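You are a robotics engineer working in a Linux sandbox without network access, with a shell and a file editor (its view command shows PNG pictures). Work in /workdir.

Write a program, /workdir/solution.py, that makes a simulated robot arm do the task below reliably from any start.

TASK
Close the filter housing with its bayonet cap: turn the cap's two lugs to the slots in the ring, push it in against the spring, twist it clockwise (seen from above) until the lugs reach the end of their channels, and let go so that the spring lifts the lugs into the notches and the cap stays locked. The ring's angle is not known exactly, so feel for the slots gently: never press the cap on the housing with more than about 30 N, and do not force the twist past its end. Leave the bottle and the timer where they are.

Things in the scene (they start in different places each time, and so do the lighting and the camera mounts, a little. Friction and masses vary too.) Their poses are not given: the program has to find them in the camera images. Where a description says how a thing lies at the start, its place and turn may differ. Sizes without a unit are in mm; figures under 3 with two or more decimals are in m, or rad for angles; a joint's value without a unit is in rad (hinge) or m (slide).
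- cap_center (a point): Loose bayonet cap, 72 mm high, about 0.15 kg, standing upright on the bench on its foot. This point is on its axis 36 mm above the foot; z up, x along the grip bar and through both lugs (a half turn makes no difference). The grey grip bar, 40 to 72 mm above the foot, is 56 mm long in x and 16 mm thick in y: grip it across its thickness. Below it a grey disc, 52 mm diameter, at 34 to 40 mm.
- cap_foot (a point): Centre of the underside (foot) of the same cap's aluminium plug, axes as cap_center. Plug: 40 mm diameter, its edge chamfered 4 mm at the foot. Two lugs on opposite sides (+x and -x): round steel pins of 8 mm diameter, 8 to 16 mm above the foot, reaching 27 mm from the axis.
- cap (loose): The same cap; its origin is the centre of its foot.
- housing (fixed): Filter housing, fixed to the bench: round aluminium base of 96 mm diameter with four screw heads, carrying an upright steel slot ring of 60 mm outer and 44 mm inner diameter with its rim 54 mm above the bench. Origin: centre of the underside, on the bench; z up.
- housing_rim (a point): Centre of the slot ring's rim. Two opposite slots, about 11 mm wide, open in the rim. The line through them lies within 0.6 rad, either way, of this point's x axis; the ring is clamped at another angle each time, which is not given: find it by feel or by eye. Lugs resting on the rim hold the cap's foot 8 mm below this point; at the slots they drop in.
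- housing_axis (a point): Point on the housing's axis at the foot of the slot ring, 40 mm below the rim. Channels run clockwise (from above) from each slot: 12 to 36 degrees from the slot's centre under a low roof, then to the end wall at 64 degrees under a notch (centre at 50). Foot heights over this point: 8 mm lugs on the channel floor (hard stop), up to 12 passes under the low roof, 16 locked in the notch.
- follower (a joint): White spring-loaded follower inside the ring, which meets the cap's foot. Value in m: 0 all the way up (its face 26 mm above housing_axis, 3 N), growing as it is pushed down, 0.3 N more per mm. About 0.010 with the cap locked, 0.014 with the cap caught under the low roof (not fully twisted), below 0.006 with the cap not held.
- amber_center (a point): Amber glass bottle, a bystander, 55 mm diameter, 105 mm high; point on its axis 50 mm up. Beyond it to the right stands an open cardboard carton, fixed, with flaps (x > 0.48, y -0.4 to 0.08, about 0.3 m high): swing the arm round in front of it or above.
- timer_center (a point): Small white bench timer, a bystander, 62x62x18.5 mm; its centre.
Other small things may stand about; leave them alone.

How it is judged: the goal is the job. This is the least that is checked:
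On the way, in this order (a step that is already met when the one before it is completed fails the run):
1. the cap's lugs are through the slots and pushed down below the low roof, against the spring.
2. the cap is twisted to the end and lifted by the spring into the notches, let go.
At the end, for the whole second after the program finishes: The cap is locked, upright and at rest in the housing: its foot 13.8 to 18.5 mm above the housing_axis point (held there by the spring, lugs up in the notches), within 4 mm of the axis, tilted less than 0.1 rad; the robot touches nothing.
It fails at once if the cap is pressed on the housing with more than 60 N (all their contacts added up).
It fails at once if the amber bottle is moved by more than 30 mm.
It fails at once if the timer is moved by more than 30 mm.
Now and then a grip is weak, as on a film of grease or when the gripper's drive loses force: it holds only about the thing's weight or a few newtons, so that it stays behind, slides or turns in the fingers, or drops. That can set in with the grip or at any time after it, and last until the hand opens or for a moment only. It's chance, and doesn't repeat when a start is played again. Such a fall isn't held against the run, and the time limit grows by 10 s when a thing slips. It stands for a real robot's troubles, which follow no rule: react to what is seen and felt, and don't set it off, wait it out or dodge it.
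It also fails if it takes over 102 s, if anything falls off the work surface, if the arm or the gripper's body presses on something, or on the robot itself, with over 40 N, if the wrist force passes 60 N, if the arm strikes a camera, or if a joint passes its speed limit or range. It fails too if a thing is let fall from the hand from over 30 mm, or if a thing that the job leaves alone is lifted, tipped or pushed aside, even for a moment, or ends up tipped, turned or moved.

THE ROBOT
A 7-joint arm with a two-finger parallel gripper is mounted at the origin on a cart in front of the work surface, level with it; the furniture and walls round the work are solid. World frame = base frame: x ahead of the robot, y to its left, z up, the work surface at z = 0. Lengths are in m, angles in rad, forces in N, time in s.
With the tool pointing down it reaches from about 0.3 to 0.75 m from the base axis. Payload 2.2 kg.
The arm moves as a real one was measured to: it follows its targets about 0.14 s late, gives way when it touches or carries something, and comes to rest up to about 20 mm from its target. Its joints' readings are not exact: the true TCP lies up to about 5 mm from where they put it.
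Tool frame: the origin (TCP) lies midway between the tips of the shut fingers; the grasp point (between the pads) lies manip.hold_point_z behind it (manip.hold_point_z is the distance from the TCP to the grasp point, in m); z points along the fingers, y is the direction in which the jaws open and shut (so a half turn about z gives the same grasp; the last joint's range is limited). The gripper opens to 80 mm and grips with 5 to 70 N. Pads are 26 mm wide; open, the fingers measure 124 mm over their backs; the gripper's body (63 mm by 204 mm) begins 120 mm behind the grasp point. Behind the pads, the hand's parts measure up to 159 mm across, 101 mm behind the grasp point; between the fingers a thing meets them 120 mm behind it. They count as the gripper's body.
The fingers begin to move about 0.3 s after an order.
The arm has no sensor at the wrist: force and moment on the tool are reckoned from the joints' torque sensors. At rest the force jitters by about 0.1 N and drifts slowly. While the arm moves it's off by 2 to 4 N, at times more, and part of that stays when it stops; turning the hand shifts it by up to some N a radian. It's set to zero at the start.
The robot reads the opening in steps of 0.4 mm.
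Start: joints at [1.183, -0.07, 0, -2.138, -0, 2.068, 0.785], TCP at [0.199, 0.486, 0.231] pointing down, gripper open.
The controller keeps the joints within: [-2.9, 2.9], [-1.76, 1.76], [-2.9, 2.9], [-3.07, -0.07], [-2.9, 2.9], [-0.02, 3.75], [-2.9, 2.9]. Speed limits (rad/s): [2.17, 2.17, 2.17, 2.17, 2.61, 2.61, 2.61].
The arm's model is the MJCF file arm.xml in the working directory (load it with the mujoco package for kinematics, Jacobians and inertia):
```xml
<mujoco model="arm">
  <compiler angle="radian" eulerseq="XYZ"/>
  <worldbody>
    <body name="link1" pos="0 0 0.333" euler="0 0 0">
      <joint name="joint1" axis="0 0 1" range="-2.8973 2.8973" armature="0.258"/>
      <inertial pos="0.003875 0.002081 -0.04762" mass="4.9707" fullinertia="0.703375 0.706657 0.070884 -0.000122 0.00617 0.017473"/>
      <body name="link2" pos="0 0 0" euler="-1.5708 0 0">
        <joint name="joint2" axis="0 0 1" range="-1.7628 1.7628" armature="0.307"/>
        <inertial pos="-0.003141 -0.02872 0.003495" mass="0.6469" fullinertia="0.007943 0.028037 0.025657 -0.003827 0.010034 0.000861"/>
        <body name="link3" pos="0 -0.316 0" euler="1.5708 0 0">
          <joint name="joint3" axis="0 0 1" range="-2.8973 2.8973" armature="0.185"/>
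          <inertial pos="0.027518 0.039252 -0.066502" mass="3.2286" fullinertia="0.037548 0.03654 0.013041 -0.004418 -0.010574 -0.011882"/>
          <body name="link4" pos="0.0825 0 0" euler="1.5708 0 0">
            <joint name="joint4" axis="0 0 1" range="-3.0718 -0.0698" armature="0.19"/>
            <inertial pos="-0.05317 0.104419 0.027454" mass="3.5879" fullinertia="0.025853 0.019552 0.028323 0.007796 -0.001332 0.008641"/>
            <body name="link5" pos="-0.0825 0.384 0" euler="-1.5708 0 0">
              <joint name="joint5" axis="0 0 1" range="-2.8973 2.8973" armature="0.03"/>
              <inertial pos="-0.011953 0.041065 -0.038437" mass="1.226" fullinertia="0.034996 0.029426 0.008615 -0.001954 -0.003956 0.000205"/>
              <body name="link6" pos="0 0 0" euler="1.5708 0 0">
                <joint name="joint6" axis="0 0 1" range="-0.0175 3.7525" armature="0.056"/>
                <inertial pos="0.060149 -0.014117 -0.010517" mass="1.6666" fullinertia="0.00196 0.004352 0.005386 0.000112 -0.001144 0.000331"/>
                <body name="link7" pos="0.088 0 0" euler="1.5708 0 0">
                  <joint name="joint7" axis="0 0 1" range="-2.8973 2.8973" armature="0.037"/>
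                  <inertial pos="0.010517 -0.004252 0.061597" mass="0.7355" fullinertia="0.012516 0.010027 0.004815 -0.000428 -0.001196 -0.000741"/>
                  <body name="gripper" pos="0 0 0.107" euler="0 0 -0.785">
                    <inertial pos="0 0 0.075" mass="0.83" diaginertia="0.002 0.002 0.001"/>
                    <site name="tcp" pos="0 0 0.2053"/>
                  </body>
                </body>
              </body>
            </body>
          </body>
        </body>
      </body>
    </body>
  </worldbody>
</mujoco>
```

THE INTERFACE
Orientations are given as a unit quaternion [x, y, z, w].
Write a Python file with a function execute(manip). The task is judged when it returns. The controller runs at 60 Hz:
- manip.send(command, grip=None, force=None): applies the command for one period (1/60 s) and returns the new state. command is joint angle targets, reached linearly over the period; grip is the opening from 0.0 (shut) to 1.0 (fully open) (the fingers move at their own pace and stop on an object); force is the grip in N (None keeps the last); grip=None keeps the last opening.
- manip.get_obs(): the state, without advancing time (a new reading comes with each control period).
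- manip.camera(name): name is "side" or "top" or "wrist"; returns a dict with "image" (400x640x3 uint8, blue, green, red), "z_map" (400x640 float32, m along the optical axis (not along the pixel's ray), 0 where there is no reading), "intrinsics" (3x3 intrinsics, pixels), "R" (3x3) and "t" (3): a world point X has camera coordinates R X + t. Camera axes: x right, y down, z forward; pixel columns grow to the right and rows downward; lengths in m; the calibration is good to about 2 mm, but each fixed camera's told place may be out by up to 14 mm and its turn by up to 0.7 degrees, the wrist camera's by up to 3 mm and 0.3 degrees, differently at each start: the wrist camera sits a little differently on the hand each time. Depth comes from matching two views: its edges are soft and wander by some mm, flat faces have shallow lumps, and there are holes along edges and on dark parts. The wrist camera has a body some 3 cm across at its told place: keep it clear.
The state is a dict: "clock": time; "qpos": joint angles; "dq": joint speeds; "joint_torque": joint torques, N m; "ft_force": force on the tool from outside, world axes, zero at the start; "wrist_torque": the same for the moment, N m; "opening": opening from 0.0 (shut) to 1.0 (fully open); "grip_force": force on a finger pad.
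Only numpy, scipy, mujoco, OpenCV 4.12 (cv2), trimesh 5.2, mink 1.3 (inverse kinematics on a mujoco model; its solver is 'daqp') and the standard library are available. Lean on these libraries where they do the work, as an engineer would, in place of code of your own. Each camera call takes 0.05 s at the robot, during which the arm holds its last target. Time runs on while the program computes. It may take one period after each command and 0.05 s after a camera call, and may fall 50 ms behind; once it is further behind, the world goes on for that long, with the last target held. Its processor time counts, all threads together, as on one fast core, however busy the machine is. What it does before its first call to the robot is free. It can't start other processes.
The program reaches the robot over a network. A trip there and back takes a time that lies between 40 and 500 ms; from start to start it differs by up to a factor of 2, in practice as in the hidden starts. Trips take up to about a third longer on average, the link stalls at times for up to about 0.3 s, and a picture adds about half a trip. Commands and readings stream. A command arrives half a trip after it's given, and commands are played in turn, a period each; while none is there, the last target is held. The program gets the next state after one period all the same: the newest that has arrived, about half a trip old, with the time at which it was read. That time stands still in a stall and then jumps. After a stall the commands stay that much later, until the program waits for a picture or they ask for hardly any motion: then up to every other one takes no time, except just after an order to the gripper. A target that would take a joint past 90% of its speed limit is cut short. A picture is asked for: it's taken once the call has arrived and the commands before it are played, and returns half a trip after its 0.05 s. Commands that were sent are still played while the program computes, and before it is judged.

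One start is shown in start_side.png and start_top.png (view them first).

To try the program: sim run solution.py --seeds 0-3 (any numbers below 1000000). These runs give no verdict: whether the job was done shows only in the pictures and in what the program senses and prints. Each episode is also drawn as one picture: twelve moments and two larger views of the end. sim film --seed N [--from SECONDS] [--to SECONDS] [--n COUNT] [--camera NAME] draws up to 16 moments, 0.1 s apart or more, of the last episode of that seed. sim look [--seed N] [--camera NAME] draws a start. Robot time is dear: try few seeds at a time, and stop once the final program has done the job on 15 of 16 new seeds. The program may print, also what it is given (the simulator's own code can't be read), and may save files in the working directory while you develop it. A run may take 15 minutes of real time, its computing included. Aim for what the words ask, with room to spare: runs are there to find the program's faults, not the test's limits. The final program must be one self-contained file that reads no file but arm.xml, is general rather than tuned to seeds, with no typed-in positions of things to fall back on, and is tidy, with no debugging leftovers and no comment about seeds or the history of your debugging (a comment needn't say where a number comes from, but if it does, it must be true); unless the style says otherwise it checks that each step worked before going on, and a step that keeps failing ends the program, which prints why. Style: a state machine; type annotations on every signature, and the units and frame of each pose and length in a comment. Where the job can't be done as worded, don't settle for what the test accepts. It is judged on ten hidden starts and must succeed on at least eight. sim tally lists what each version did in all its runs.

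View /workdir/start_side.png

View /workdir/start_top.png

```bash
cd /workdir; ls -la; sim --help; sim run --help; sim look --help; sim film --help; nproc; python -V
```

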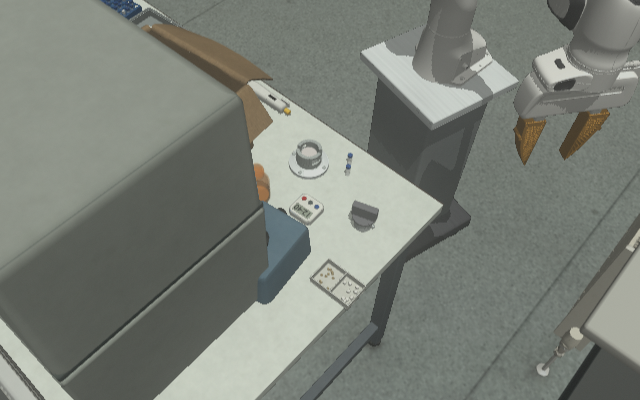

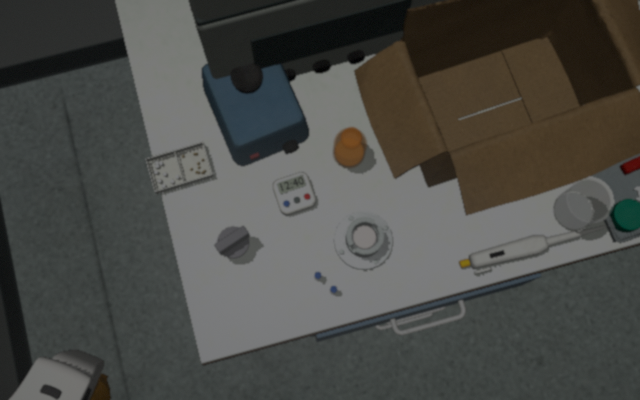

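```text
total 600
drwxr-xr-x  3 agent agent   4096 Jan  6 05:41 .
drwxr-xr-x 23 root  root    4096 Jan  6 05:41 ..
-rw-r--r--  1 agent agent   2533 Jan  1  1970 arm.xml
drwxr-xr-x  2 agent agent   4096 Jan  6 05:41 pics
-rw-r--r--  1 agent agent 320476 Jan  1  1970 start_side.png
-rw-r--r--  1 agent agent 273227 Jan  1  1970 start_top.png
usage: sim [-h] {run,look,film,tally} ...

positional arguments:
  {run,look,film,tally}

options:
  -h, --help            show this help message and exit
usage: sim run [-h] [--seeds SEEDS] [--film] program

positional arguments:
  program

options:
  -h, --help     show this help message and exit
  --seeds SEEDS
  --film
usage: sim look [-h] [--seed SEED] [--camera CAMERA]

options:
  -h, --help       show this help message and exit
  --seed SEED
  --camera CAMERA
usage: sim film [-h] [--seed SEED] [--from START] [--to STOP] [--n N]
                [--camera CAMERA]

options:
  -h, --help       show this help message and exit
  --seed SEED
  --from START
  --to STOP
  --n N
  --camera CAMERA
4
Python 3.13.15
```

```bash
cd /workdir; ls -la . pics; sim tally; for s in 1 2 3 4 5 6; do sim look --seed $s --camera top; done; sim look --seed 1 --camera wrist
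mkdir -p dev; cat > dev/grab.py <<'E'
import numpy as np, pickle, time
def execute(manip):
    o=manip.get_obs(); print(o, manip.hold_point_z)
    d={'obs':o}
    for n in ('top','side','wrist'):
        d[n]=manip.camera(n); print(n,manip.get_obs()['clock'],d[n]['intrinsics'],d[n]['R'],-d[n]['R'].T@d[n]['t'], d[n].keys())
    pickle.dump(d,open('dev/start_%d.pkl'%(time.time()*1000),'wb'))
E
sim run dev/grab.py --seeds 0-3; ls dev pics
```

```text
.:
total 600
drwxr-xr-x  3 agent agent   4096 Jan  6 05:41 .
drwxr-xr-x 23 root  root    4096 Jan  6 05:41 ..
-rw-r--r--  1 agent agent   2533 Jan  1  1970 arm.xml
drwxr-xr-x  2 agent agent   4096 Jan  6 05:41 pics
-rw-r--r--  1 agent agent 320476 Jan  1  1970 start_side.png
-rw-r--r--  1 agent agent 273227 Jan  1  1970 start_top.png

pics:
total 8
drwxr-xr-x 2 agent agent 4096 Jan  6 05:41 .
drwxr-xr-x 3 agent agent 4096 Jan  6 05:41 ..
no runs yet
picture: /workdir/pics/look_1.png
picture: /workdir/pics/look_2.png
picture: /workdir/pics/look_3.png
picture: /workdir/pics/look_4.png
picture: /workdir/pics/look_5.png
picture: /workdir/pics/look_6.png
picture: /workdir/pics/look_7.png
seed 0: ran (1.94 s)
  peaks (forces smoothed over 0.04 s; joint_speed as a share of its limit): {'wrist_N': 0.03, 'joint_speed': 0.0}
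  printed:
    {'clock': 0.0, 'qpos': array([ 1.18299599e+00, -7.02518752e-02,  1.98658945e-06, -2.13914458e+00,
           -2.95408334e-07,  2.06778304e+00,  7.85007281e-01]), 'dq': array([-1.24068576e-03, -1.03407912e-03, -1.37309868e-03, -1.64459471e-04,
            8.48019583e-04,  1.77430139e-03, -7.17999775e-05]), 'joint_torque': array([-5.82532208e-02, -2.76694800e+01, -4.34658850e-02,  2.28396838e+01,
            5.44875119e-01,  2.46488121e+00, -1.42830017e-02]), 'ft_force': array([0., 0., 0.]), 'wrist_torque': array([-0.0033253 , -0.00215093, -0.00500178]), 'grip_force': 0.0, 'opening': 1.0017391304347827} 0.0189
    top 0.1583 [[842.53715851   0.         310.93723588]
     [  0.         842.53715851 186.09162753]
     [  0.           0.           1.        ]] [[-9.85011153e-03 -9.99951386e-01  4.48963348e-04]
     [-9.76963628e-01  9.52794802e-03 -2.13193076e-01]
     [ 2.13178434e-01 -2.53859643e-03 -9.77009985e-01]] [0.28131616 0.22334164 1.35024812] dict_keys(['image', 'z_map', 'intrinsics', 'R', 't'])
    side 0.3833 [[602.84663072   0.         307.49807874]
     [  0.         602.84663072 191.0817303 ]
     [  0.           0.           1.        ]] [[-8.23464305e-01  5.67368060e-01  1.51364642e-04]
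     [ 4.48876394e-01  6.51651485e-01 -6.11441187e-01]
     [-3.47010837e-01 -5.03432048e-01 -7.91289866e-01]] [0.99161254 0.85726675 1.1054568 ] dict_keys(['image', 'z_map', 'intrinsics', 'R', 't'])
    wrist 0.5833 [[395.5235604    0.         322.32930661]
     [  0.         395.5235604  205.42237497]
     [  0.           0.           1.        ]] [[ 9.25549047e-01 -3.78627733e-01  3.81065728e-05]
     [-3.63437464e-01 -8.88388462e-01  2.80498041e-01]
     [-1.06170484e-01 -2.59628544e-01 -9.59854597e-01]] [0.22017875 0.56648419 0.41621785] dict_keys(['image', 'z_map', 'intrinsics', 'R', 't'])
seed 1: ran (2.18 s)
  peaks (forces smoothed over 0.04 s; joint_speed as a share of its limit): {'wrist_N': 0.03, 'joint_speed': 0.0}
  printed:
    {'clock': 0.0, 'qpos': array([ 1.18300063e+00, -7.02476255e-02, -4.48027901e-06, -2.13914920e+00,
            1.01451958e-06,  2.06779531e+00,  7.84998115e-01]), 'dq': array([-0.00104967, -0.00054898,  0.00111902,  0.00096556,  0.00101199,
            0.0007828 ,  0.00030243]), 'joint_torque': array([-4.99374424e-02, -2.76076027e+01, -1.37192162e-02,  2.29133418e+01,
            5.99994623e-01,  2.48864642e+00, -1.52518336e-02]), 'ft_force': array([0., 0., 0.]), 'wrist_torque': array([ 0.00493581, -0.0112929 ,  0.00334112]), 'grip_force': 0.0, 'opening': 1.0017391304347827} 0.0189
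    top 0.2 [[842.53715851   0.         310.93723588]
     [  0.         842.53715851 186.09162753]
     [  0.           0.           1.        ]] [[-0.01868438 -0.99982316 -0.0021314 ]
     [-0.98161885  0.01874907 -0.18992868]
     [ 0.18993506 -0.00145648 -0.98179558]] [0.27119818 0.21567092 1.33941241] dict_keys(['image', 'z_map', 'intrinsics', 'R', 't'])
    side 0.5 [[602.84663072   0.         307.49807874]
     [  0.         602.84663072 191.0817303 ]
     [  0.           0.           1.        ]] [[-0.81625044  0.57768515 -0.00388347]
     [ 0.45983881  0.64563888 -0.60967098]
     [-0.34969055 -0.49942998 -0.79264507]] [1.00941803 0.86142675 1.12962077] dict_keys(['image', 'z_map', 'intrinsics', 'R', 't'])
    wrist 0.7833 [[395.5235604    0.         322.32930661]
     [  0.         395.5235604  205.42237497]
     [  0.           0.           1.        ]] [[ 9.25548974e-01 -3.78627912e-01  3.82541407e-05]
     [-3.63437681e-01 -8.88388394e-01  2.80497973e-01]
     [-1.06170377e-01 -2.59628514e-01 -9.59854617e-01]] [0.22017989 0.56648364 0.41621908] dict_keys(['image', 'z_map', 'intrinsics', 'R', 't'])
seed 2: ran (2.04 s)
  peaks (forces smoothed over 0.04 s; joint_speed as a share of its limit): {'wrist_N': 0.03, 'joint_speed': 0.0}
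  printed:
    {'clock': 0.0, 'qpos': array([ 1.18300687e+00, -7.02474668e-02, -1.49787448e-06, -2.13914502e+00,
           -4.03054993e-06,  2.06779903e+00,  7.85001206e-01]), 'dq': array([ 8.79803879e-04, -2.78098940e-05,  4.91491939e-04, -1.11673905e-03,
            8.50735844e-04,  1.16305582e-04, -1.01348493e-04]), 'joint_torque': array([ -0.05936951, -27.66439901,  -0.10619972,  22.83900887,
             0.56182706,   2.46908073,  -0.08121307]), 'ft_force': array([0., 0., 0.]), 'wrist_torque': array([ 0.00124307,  0.00648515, -0.00353206]), 'grip_force': 0.0, 'opening': 1.0017391304347827} 0.0189
    top 0.2417 [[842.53715851   0.         310.93723588]
     [  0.         842.53715851 186.09162753]
     [  0.           0.           1.        ]] [[-0.02582416 -0.99961485 -0.01016162]
     [-0.97693486  0.02739103 -0.2117735 ]
     [ 0.21197028  0.00445837 -0.97726594]] [0.26448324 0.20432051 1.37721938] dict_keys(['image', 'z_map', 'intrinsics', 'R', 't'])
    side 0.4583 [[602.84663072   0.         307.49807874]
     [  0.         602.84663072 191.0817303 ]
     [  0.           0.           1.        ]] [[-0.8088368   0.58785432 -0.01450272]
     [ 0.48163916  0.64814168 -0.58986107]
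     [-0.33735256 -0.48408642 -0.80737451]] [1.01671031 0.86130248 1.12612279] dict_keys(['image', 'z_map', 'intrinsics', 'R', 't'])
    wrist 0.6833 [[395.5235604    0.         322.32930661]
     [  0.         395.5235604  205.42237497]
     [  0.           0.           1.        ]] [[ 9.25548875e-01 -3.78628153e-01  3.83061205e-05]
     [-3.63437934e-01 -8.88388315e-01  2.80497896e-01]
     [-1.06170369e-01 -2.59628434e-01 -9.59854640e-01]] [0.22018214 0.56648164 0.41622125] dict_keys(['image', 'z_map', 'intrinsics', 'R', 't'])
seed 3: ran (1.83 s)
  peaks (forces smoothed over 0.04 s; joint_speed as a share of its limit): {'wrist_N': 0.03, 'joint_speed': 0.0}
  printed:
    {'clock': 0.0, 'qpos': array([ 1.18300238e+00, -7.02483012e-02, -6.12939701e-06, -2.13914554e+00,
            7.25558394e-06,  2.06779286e+00,  7.85002668e-01]), 'dq': array([ 0.00019797,  0.00022999, -0.00054908, -0.00081261,  0.0002179 ,
           -0.00100348, -0.00027169]), 'joint_torque': array([ 3.45206639e-03, -2.76379753e+01, -7.38942667e-02,  2.27824993e+01,
            5.60218366e-01,  2.50499586e+00, -2.33777879e-03]), 'ft_force': array([0., 0., 0.]), 'wrist_torque': array([-0.00328499, -0.00456673, -0.00698333]), 'grip_force': 0.0, 'opening': 1.0017391304347827} 0.0189
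    top 0.1333 [[842.53715851   0.         310.93723588]
     [  0.         842.53715851 186.09162753]
     [  0.           0.           1.        ]] [[ 0.01922618 -0.99980051  0.00541229]
     [-0.98031358 -0.01991485 -0.19644004]
     [ 0.19650864 -0.00152895 -0.9805009 ]] [0.27880267 0.20439243 1.37044861] dict_keys(['image', 'z_map', 'intrinsics', 'R', 't'])
    side 0.3167 [[602.84663072   0.         307.49807874]
     [  0.         602.84663072 191.0817303 ]
     [  0.           0.           1.        ]] [[-0.83417271  0.55144915  0.00772817]
     [ 0.44109904  0.67552721 -0.5908423 ]
     [-0.33104007 -0.48945563 -0.80675006]] [0.9910479  0.86241792 1.12421644] dict_keys(['image', 'z_map', 'intrinsics', 'R', 't'])
    wrist 0.4917 [[395.5235604    0.         322.32930661]
     [  0.         395.5235604  205.42237497]
     [  0.           0.           1.        ]] [[ 9.25549021e-01 -3.78627796e-01  3.84675115e-05]
     [-3.63437612e-01 -8.88388384e-01  2.80498096e-01]
     [-1.06170202e-01 -2.59628719e-01 -9.59854581e-01]] [0.22017972 0.56648304 0.4162185 ] dict_keys(['image', 'z_map', 'intrinsics', 'R', 't'])
4 run
dev:
grab.py
start_1799215642942.pkl
start_1799215643377.pkl
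start_1799215643494.pkl
start_1799215643904.pkl

pics:
look_1.png
look_2.png
look_3.png
look_4.png
look_5.png
look_6.png
look_7.png
```

```bash
cd /workdir; cat > dev/v.py <<'E'
import cv2,numpy as np,pickle,glob
ims=[cv2.resize(cv2.imread(f'pics/look_{i}.png'),(640,400)) for i in range(1,7)]
cv2.imwrite('dev/a.png',np.vstack([np.hstack(ims[i:i+2]) for i in (0,2,4)]))
def cloud(c):
    z=c['z_map'];K=c['intrinsics'];v,u=np.mgrid[:400,:640]
    P=np.stack([(u-K[0,2])/K[0,0]*z,(v-K[1,2])/K[1,1]*z,z],-1)
    return (P-c['t'])@c['R']
rows=[]
for f in sorted(glob.glob('dev/start_*.pkl'))[:3]:
    d=pickle.load(open(f,'rb'));r=[d['top']['image']]
    for n in('top','side'):
        P=cloud(d[n]);h=cv2.applyColorMap(np.clip((P[...,2]+.02)/.13*255,0,255).astype('u1'),cv2.COLORMAP_TURBO);h[d[n]['z_map']==0]=0;r.append(h)
    rows.append(np.hstack(r))
cv2.imwrite('dev/b.png',np.vstack(rows))
E
python dev/v.py
```

View /workdir/dev/a.png

View /workdir/dev/b.png

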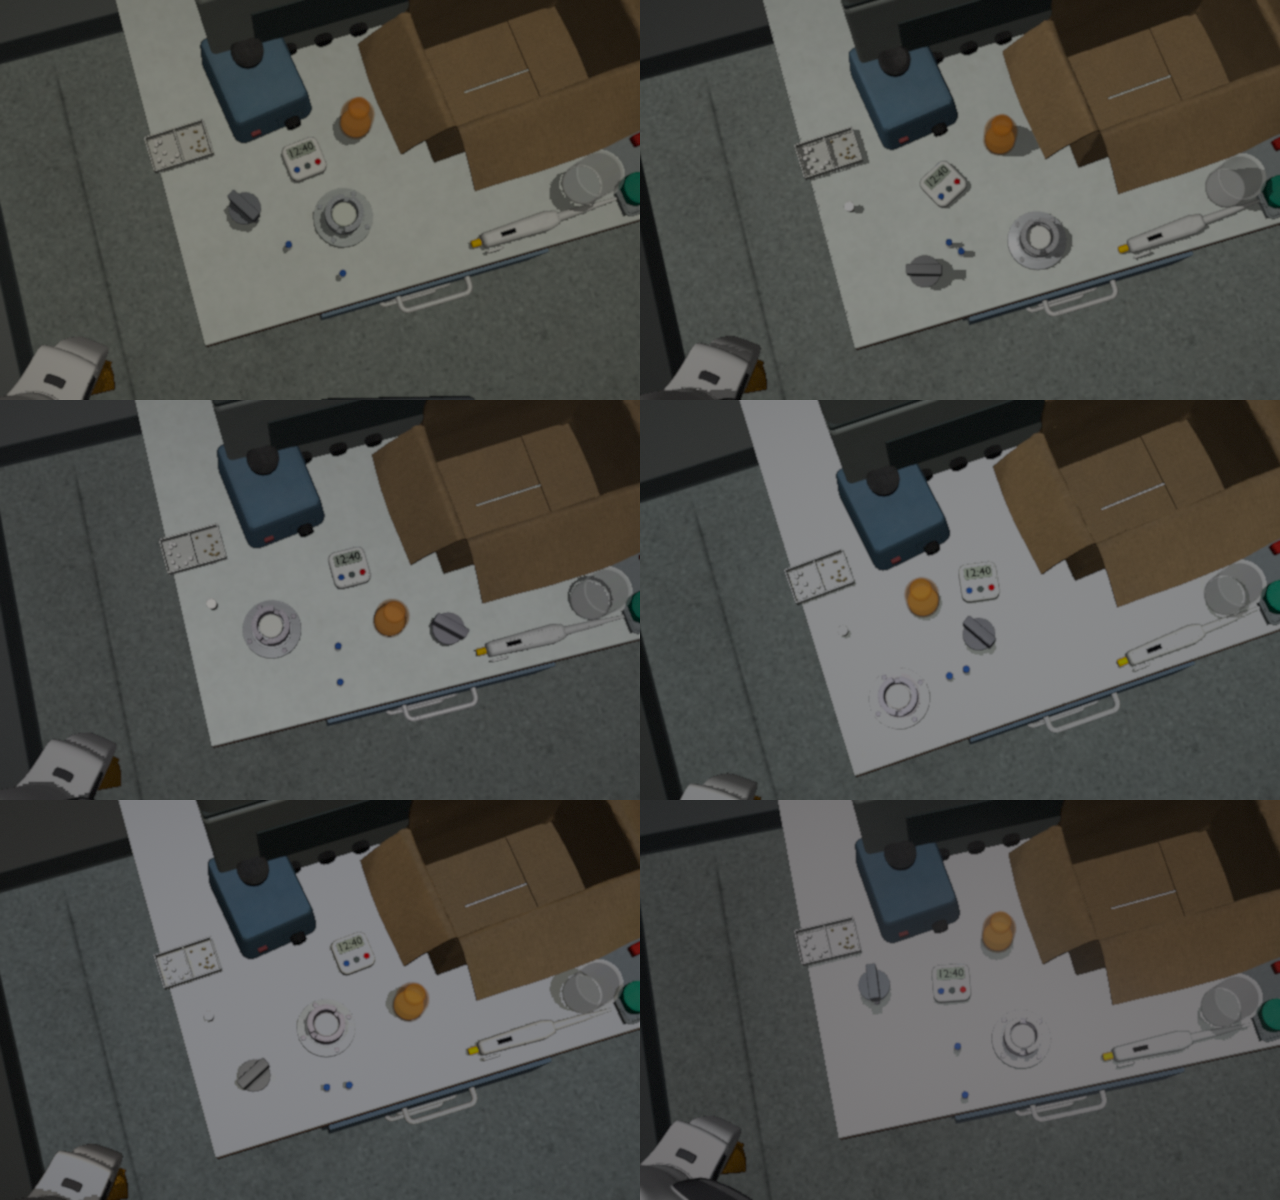

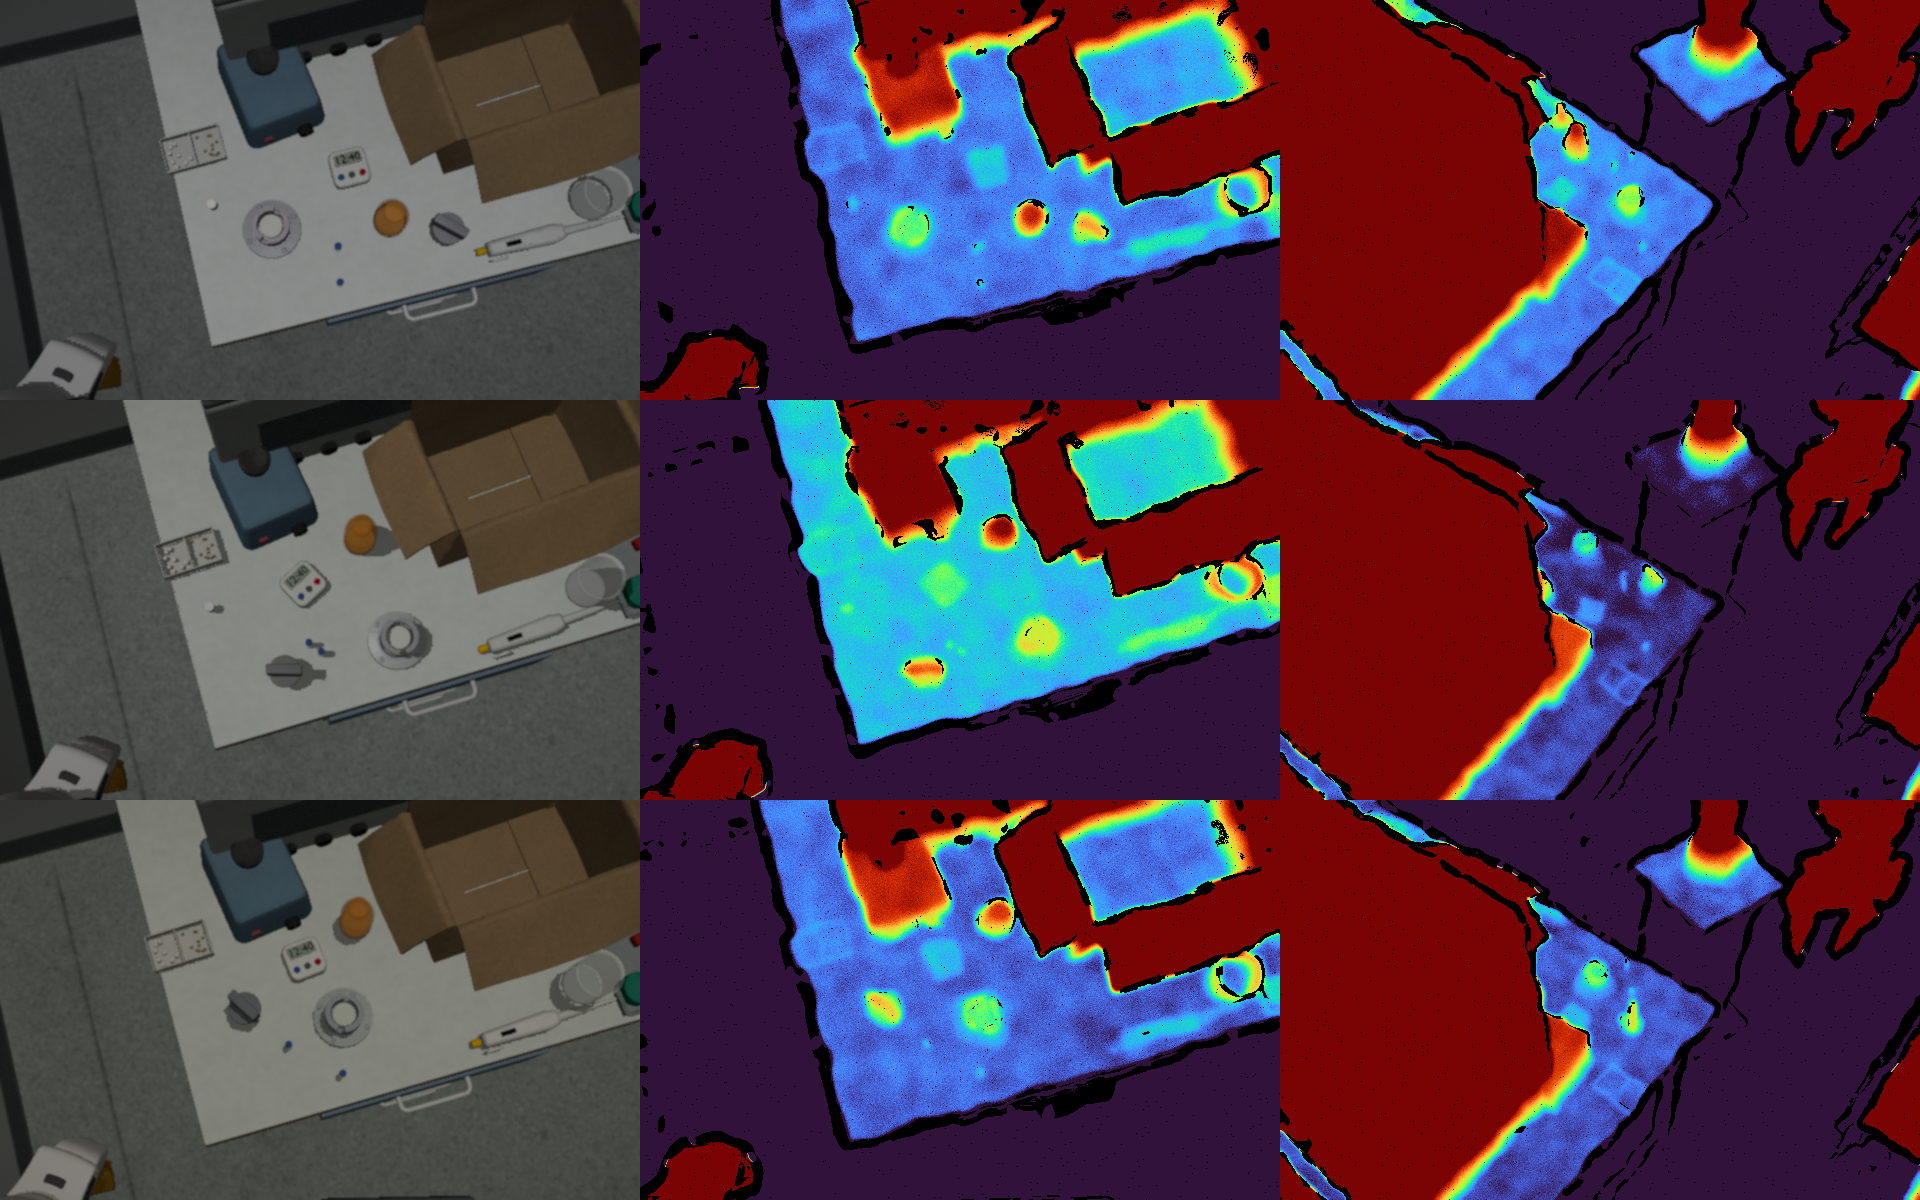

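```bash
cd /workdir; cat > dev/v2.py <<'E'
import cv2,numpy as np,pickle,glob
exec(open('dev/v.py').read().split('rows=[]')[0])
r=[]
for f in sorted(glob.glob('dev/start_*.pkl'))[:2]:
    d=pickle.load(open(f,'rb'));c=d['top'];P=cloud(c)[c['z_map']>0]
    H=np.full((400,450),-.05);i=((.9-P[:,0])/.002).astype(int);j=((.6-P[:,1])/.002).astype(int)
    k=(i>=0)&(i<400)&(j>=0)&(j<450);np.maximum.at(H,(i[k],j[k]),P[k,2])
    h=cv2.resize(cv2.applyColorMap(np.clip((H+.05)/.5*255,0,255).astype('u1'),cv2.COLORMAP_TURBO),None,fx=2,fy=2)
    for a in range(8):
      for b in range(9):
        cv2.circle(h,(b*100,a*100),2,(255,255,255));cv2.putText(h,'%.1f,%.1f:%.2f'%(.9-a*.1,.6-b*.1,H[a*50,b*50]),(b*100,a*100+12),0,.35,(255,255,255))
    r.append(h)
cv2.imwrite('dev/b.png',np.hstack(r))
E
python dev/v2.py
```

View /workdir/dev/b.png

View /workdir/pics/look_7.png

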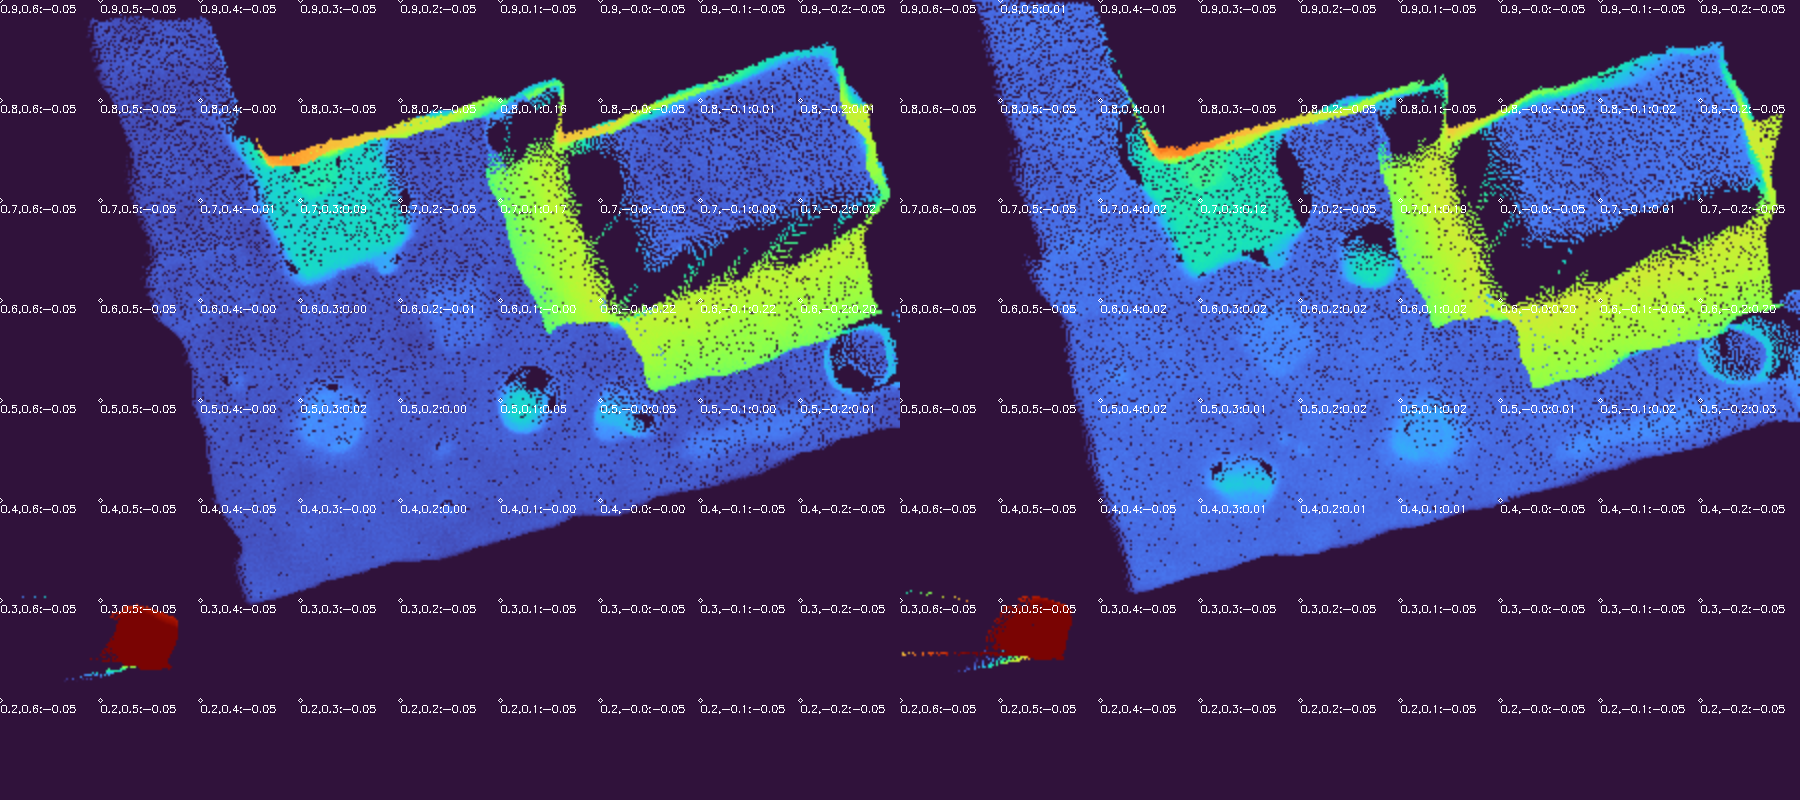

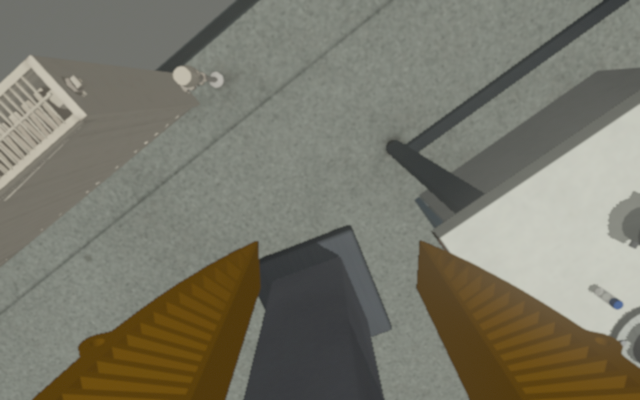

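```bash
cd /workdir; cat > dev/base.py <<'E'
import cv2, numpy as np, mujoco, mink, pickle, time
from scipy import ndimage
def cloud(c):
    z=c['z_map'];K=c['intrinsics'];v,u=np.mgrid[:400,:640]
    P=np.stack([(u-K[0,2])/K[0,0]*z,(v-K[1,2])/K[1,1]*z,z],-1)
    return (P-c['t'])@c['R']
def level(c):
    P=cloud(c);ok=c['z_map']>0
    Q=P[::4,::4][ok[::4,::4]];Q=Q[abs(Q[:,2])<.04];A=np.c_[Q[:,:2],np.ones(len(Q))];w=np.array([0,0,np.median(Q[:,2])])
    for t in(.012,.008,.005,.004):
        k=abs(A@w-Q[:,2])<t;w=np.linalg.lstsq(A[k],Q[k,2],rcond=None)[0]
    P[...,2]-=P[...,:2]@w[:2]+w[2]
    return P,ok,w
def blobs(c):
    P,ok,w=level(c)
    m=cv2.morphologyEx(((P[...,2]>.027)&ok&(P[...,2]<.13)).astype('u1'),cv2.MORPH_CLOSE,np.ones((3,3)))
    n,L,st,_=cv2.connectedComponentsWithStats(m);S=cv2.cvtColor(c['image'],cv2.COLOR_BGR2HSV)[...,1];out=[]
    for i in range(1,n):
        if 300<st[i,4]<2500:
            k=(L==i)&ok;p=P[k];e,v=np.linalg.eigh(np.cov(p[:,:2].T))
            hi=p[p[:,2]>np.percentile(p[:,2],60)];_,v=np.linalg.eigh(np.cov(hi[:,:2].T))
            out.append(dict(xy=p[:,:2].mean(0),h=np.percentile(p[:,2],90),sat=np.median(S[k]),d=4*np.sqrt(e),yaw=np.arctan(v[1,1]/v[0,1]),n=st[i,4]))
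    return out
class Arm:
    def __init__(s,m):
        s.m=m;s.M=mujoco.MjModel.from_xml_path('arm.xml');s.c=mink.Configuration(s.M);s.f=mink.Configuration(s.M)
        s.t=mink.FrameTask('tcp','site',1.,.5);s.p=mink.PostureTask(s.M,[0,0,.05,0,0,0,0]);s.p.set_target(np.zeros(7))
        s.o=m.get_obs();s.c.update(s.o['qpos']);s.ref=s.fk(s.o['qpos']);s.log=[];s.b=np.zeros(7)
    def fk(s,q):
        s.f.update(q);T=s.f.get_transform_frame_to_world('tcp','site').as_matrix();return np.r_[T[:3,3],np.arctan2(T[1,0],T[0,0])]
    def step(s,r,add=0,**k):
        s.ref=np.array(r);c,n=np.cos(r[3]),np.sin(r[3])
        s.t.set_target(mink.SE3.from_rotation_and_translation(mink.SO3.from_matrix(np.array([[c,n,0],[n,-c,0],[0,0,-1.]])),s.ref[:3]))
        s.c.integrate_inplace(mink.solve_ik(s.c,[s.t,s.p],1.,'daqp',1e-6),1.)
        cmd=s.c.q+s.b+add
        s.o=s.m.send(cmd,**k);s.log.append(dict(s.o,cmd=cmd,qr=s.c.q,ref=s.ref,x=s.fk(s.o['qpos'])))
    def move(s,g,T):
        a=s.ref.copy();n=int(T*60)
        for i in range(1,n+1):
            u=i/n;s.step(a+(np.array(g)-a)*(10*u**3-15*u**4+6*u**5))
    def hold(s,T,**k):
        for i in range(int(T*60)):s.step(s.ref,**k);k={}
E
cat > dev/t1.py <<'E'
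exec(open('dev/base.py').read())
import glob
np.set_printoptions(precision=3,suppress=True)
for f in sorted(glob.glob('dev/start_*.pkl')):
    print(f)
    for b in blobs(pickle.load(open(f,'rb'))['top']):print({k:np.round(v,3).tolist() for k,v in b.items()})
E
python dev/t1.py
cat dev/base.py > dev/e1.py; cat >> dev/e1.py <<'E'
def execute(m):
    a=Arm(m);top=m.camera('top');B=[b for b in blobs(top) if b['sat']<70 and b['d'][1]<.085 and b['d'][0]>.03]
    cap=min(B,key=lambda b:abs(b['h']-.066));ho=min(B,key=lambda b:abs(b['h']-.044));D=dict(top=top,cap=cap,ho=ho,pics=[])
    def pic(n):
        D['pics'].append((n,m.camera('wrist'),a.o));print(n,a.o['clock'],np.round((a.fk(a.o['qpos'])-a.ref)*1000,1),np.round((a.o['qpos']-a.c.q)*1000,1))
    def fix():
        for i in range(3):
            a.b+=.8*(a.c.q-a.o['qpos']);a.hold(.8);print('  ',np.round((a.fk(a.o['qpos'])-a.ref)*1000,1),np.round((a.o['qpos']-a.c.q)*1000,1))
    a.move([*ho['xy'],.16,.6],2.5);a.hold(1);pic('hh')
    a.move([*ho['xy'],.115,.6],1);a.hold(1);fix();pic('hl')
    a.move([*ho['xy'],.16,.6],.8)
    y=cap['yaw']+(np.pi if cap['yaw']<-.3 else 0)
    a.move([*cap['xy'],.16,y],2.5);a.hold(1);pic('ch')
    a.move([*cap['xy'],.12,y],1);a.hold(1);pic('cl')
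    a.move([*cap['xy'],.2,y],1);a.hold(1)
    D['i0']=len(a.log)
    for i in range(480):
        a.step(a.ref,add=.03*2/np.pi*np.arcsin(np.sin(2*np.pi*i/480)))
    a.hold(1)
    D['log']=a.log
    pickle.dump(D,open('dev/e1_%d.pkl'%(cap['xy'][1]*1e4+1000),'wb'))
E
sim run dev/e1.py --seeds 3-6
```

```text
dev/start_1799215642942.pkl
{'xy': [0.583, -0.019], 'h': 0.117, 'sat': 112.0, 'd': [0.026, 0.057], 'yaw': 1.481, 'n': 538}
{'xy': [0.544, -0.27], 'h': 0.071, 'sat': 5.0, 'd': [0.085, 0.125], 'yaw': -1.308, 'n': 1544}
{'xy': [0.489, 0.079], 'h': 0.096, 'sat': 175.0, 'd': [0.052, 0.054], 'yaw': -0.03, 'n': 945}
{'xy': [0.478, 0.268], 'h': 0.044, 'sat': 9.0, 'd': [0.064, 0.066], 'yaw': 0.882, 'n': 1297}
{'xy': [0.481, -0.016], 'h': 0.068, 'sat': 14.0, 'd': [0.049, 0.056], 'yaw': 1.087, 'n': 845}
dev/start_1799215643377.pkl
{'xy': [0.629, 0.131], 'h': 0.093, 'sat': 193.0, 'd': [0.047, 0.06], 'yaw': 1.485, 'n': 976}
{'xy': [0.588, -0.005], 'h': 0.121, 'sat': 120.0, 'd': [0.02, 0.05], 'yaw': 1.552, 'n': 375}
{'xy': [0.544, -0.256], 'h': 0.068, 'sat': 10.0, 'd': [0.072, 0.141], 'yaw': -1.44, 'n': 1829}
{'xy': [0.465, 0.074], 'h': 0.044, 'sat': 3.0, 'd': [0.061, 0.069], 'yaw': -1.081, 'n': 1282}
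{'xy': [0.415, 0.256], 'h': 0.069, 'sat': 3.0, 'd': [0.044, 0.064], 'yaw': -1.563, 'n': 945}
dev/start_1799215643494.pkl
{'xy': [0.787, -0.049], 'h': 0.114, 'sat': 131.0, 'd': [0.011, 0.227], 'yaw': -1.226, 'n': 2234}
{'xy': [0.746, -0.236], 'h': 0.12, 'sat': 131.0, 'd': [0.032, 0.149], 'yaw': 0.244, 'n': 2260}
{'xy': [0.626, 0.139], 'h': 0.096, 'sat': 188.0, 'd': [0.062, 0.072], 'yaw': 1.288, 'n': 1287}
{'xy': [0.529, -0.244], 'h': 0.069, 'sat': 16.0, 'd': [0.095, 0.134], 'yaw': -0.977, 'n': 1706}
{'xy': [0.572, 0.014], 'h': 0.118, 'sat': 124.0, 'd': [0.022, 0.088], 'yaw': -1.463, 'n': 598}
{'xy': [0.49, 0.319], 'h': 0.068, 'sat': 7.0, 'd': [0.047, 0.067], 'yaw': 0.899, 'n': 992}
{'xy': [0.478, 0.166], 'h': 0.044, 'sat': 12.0, 'd': [0.061, 0.07], 'yaw': 0.382, 'n': 1333}
dev/start_1799215643904.pkl
{'xy': [0.642, 0.106], 'h': 0.098, 'sat': 187.0, 'd': [0.045, 0.065], 'yaw': 0.584, 'n': 1091}
{'xy': [0.589, -0.004], 'h': 0.12, 'sat': 113.0, 'd': [0.021, 0.066], 'yaw': 1.454, 'n': 432}
{'xy': [0.54, -0.247], 'h': 0.075, 'sat': 7.0, 'd': [0.085, 0.107], 'yaw': -1.375, 'n': 1625}
{'xy': [0.521, 0.29], 'h': 0.046, 'sat': 7.0, 'd': [0.054, 0.062], 'yaw': 0.816, 'n': 1056}
{'xy': [0.468, 0.207], 'h': 0.069, 'sat': 13.0, 'd': [0.045, 0.061], 'yaw': 0.227, 'n': 884}
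seed 3: ran (27.59 s)
  peaks (forces smoothed over 0.04 s; joint_speed as a share of its limit): {'wrist_N': 29.31, 'joint_speed': 0.3}
  printed:
    hh 3.6333 [-6.9 -3.5 -1.9 -7.7] [  6.9 -11.8  -6.3 -18.3   0.   -2.8   8.4]
       [ 0.7  0.6 -0.5 -6. ] [ 6.9  5.3 -6.3  6.8  0.  -4.8  6.7]
       [ 1.3 -0.1 -0.9 -1.7] [ 5.3  5.3 -6.3  5.   0.  -1.2  0.7]
       [ 0.9  0.3 -1.2 -0.3] [ 2.2  5.3 -2.4  4.   0.   0.2  0.1]
    hl 8.2 [ 0.9  0.3 -1.2 -0.3] [ 2.2  5.3 -2.4  4.   0.   0.2  0.1]
    ch 12.675 [ 0.3 28.5 -4.7 38.3] [35.7 13.5 19.2  3.6 13.3  2.4  7.9]
    cl 14.8667 [ 1.8 28.3 32.  38.8] [ 35.4 -69.1  19.7   8.1  13.3 -51.9   7.4]
seed 4: ran (27.75 s)
  peaks (forces smoothed over 0.04 s; joint_speed as a share of its limit): {'wrist_N': 0.92, 'joint_speed': 0.19}
  printed:
    hh 3.6833 [-2.9 -2.8  0.4 18. ] [  5.   -3.3  -6.2   0.2   0.  -14.9 -19.1]
       [ 0.7 -0.2  0.2  3.3] [ 5.   2.7 -6.2  4.8  0.  -5.1 -4.5]
       [ 0.8 -0.1 -0.3  0.2] [ 5.   2.7 -6.2  2.9  0.  -1.3 -1.4]
       [ 0.5  0.  -0.5 -0.1] [ 4.   2.7 -4.6  2.   0.  -0.  -0.4]
    hl 8.3083 [ 0.5  0.  -0.5 -0.1] [ 4.   2.7 -4.6  2.   0.  -0.  -0.4]
    ch 12.8417 [ -2.1   1.3  -2.1 -29.3] [  5.9 -19.   -2.2 -35.2   0.   40.3  33.1]
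    cl 15.0917 [ -1.2   1.6  -0.2 -29.5] [ 5.9 -1.9 -2.2 -3.3  0.   2.5 33.1]
seed 5: ran (28.01 s)
  peaks (forces smoothed over 0.04 s; joint_speed as a share of its limit): {'wrist_N': 0.93, 'joint_speed': 0.41}
  printed:
    hh 3.6833 [-7.  -2.2 -2.  -9.8] [  8.8 -11.   -7.9 -17.    0.   -2.8  10.7]
       [ 0.7  0.6 -0.2 -4.2] [ 8.7  5.  -7.9  6.7  0.  -5.1  5. ]
       [ 1.  -0.1 -1.  -1.1] [ 3.9  4.9 -4.7  4.   0.  -0.6  0.4]
       [ 0.8  0.3 -1.1 -0.3] [ 1.   4.9 -1.1  3.5  0.   0.2  0.2]
    hl 8.3833 [ 0.8  0.3 -1.1 -0.3] [ 1.   4.9 -1.1  3.5  0.   0.2  0.2]
    ch 12.9167 [ 8.1  1.6 -6.  -3. ] [-24.1  19.5  17.4   3.1   0.   30.2  -3.7]
    cl 15.2 [ 0.2 -4.   1.4 -2.9] [-24.1 -10.7  17.4 -10.5   0.    3.3  -3.8]
seed 6: ran (27.93 s)
  peaks (forces smoothed over 0.04 s; joint_speed as a share of its limit): {'wrist_N': 2.06, 'joint_speed': 0.38}
  printed:
    hh 3.6833 [ -7.   -0.4  -2.1 -10.4] [ 12.1 -10.6 -11.1 -15.5   0.   -3.4  11.6]
       [ 0.7  0.7  0.1 -3.5] [ 9.3  4.2 -8.4  6.3  0.  -5.3  4.5]
       [ 0.6  0.2 -0.8 -0.7] [ 1.7  4.2 -1.5  3.1  0.  -0.5  0.8]
       [ 0.6  0.2 -0.9 -0.1] [ 0.6  4.3 -0.5  2.8  0.   0.2  0.2]
    hl 8.375 [ 0.6  0.2 -0.9 -0.1] [ 0.6  4.3 -0.5  2.8  0.   0.2  0.2]
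    ch 12.9083 [ 0.6 -5.4 -1.  26.7] [-26.5 -22.4  17.8 -40.5   0.   39.8 -36.1]
    cl 15.2083 [ 1.5 -4.6  0.5 26.5] [-26.5  -4.2  17.8  -5.2   0.    1.8 -36.1]
seed 3 drawn, picture: /workdir/pics/film_8_3.png
seed 4 drawn, picture: /workdir/pics/film_8_4.png
seed 5 drawn, picture: /workdir/pics/film_8_5.png
seed 6 drawn, picture: /workdir/pics/film_8_6.png
4 run
```

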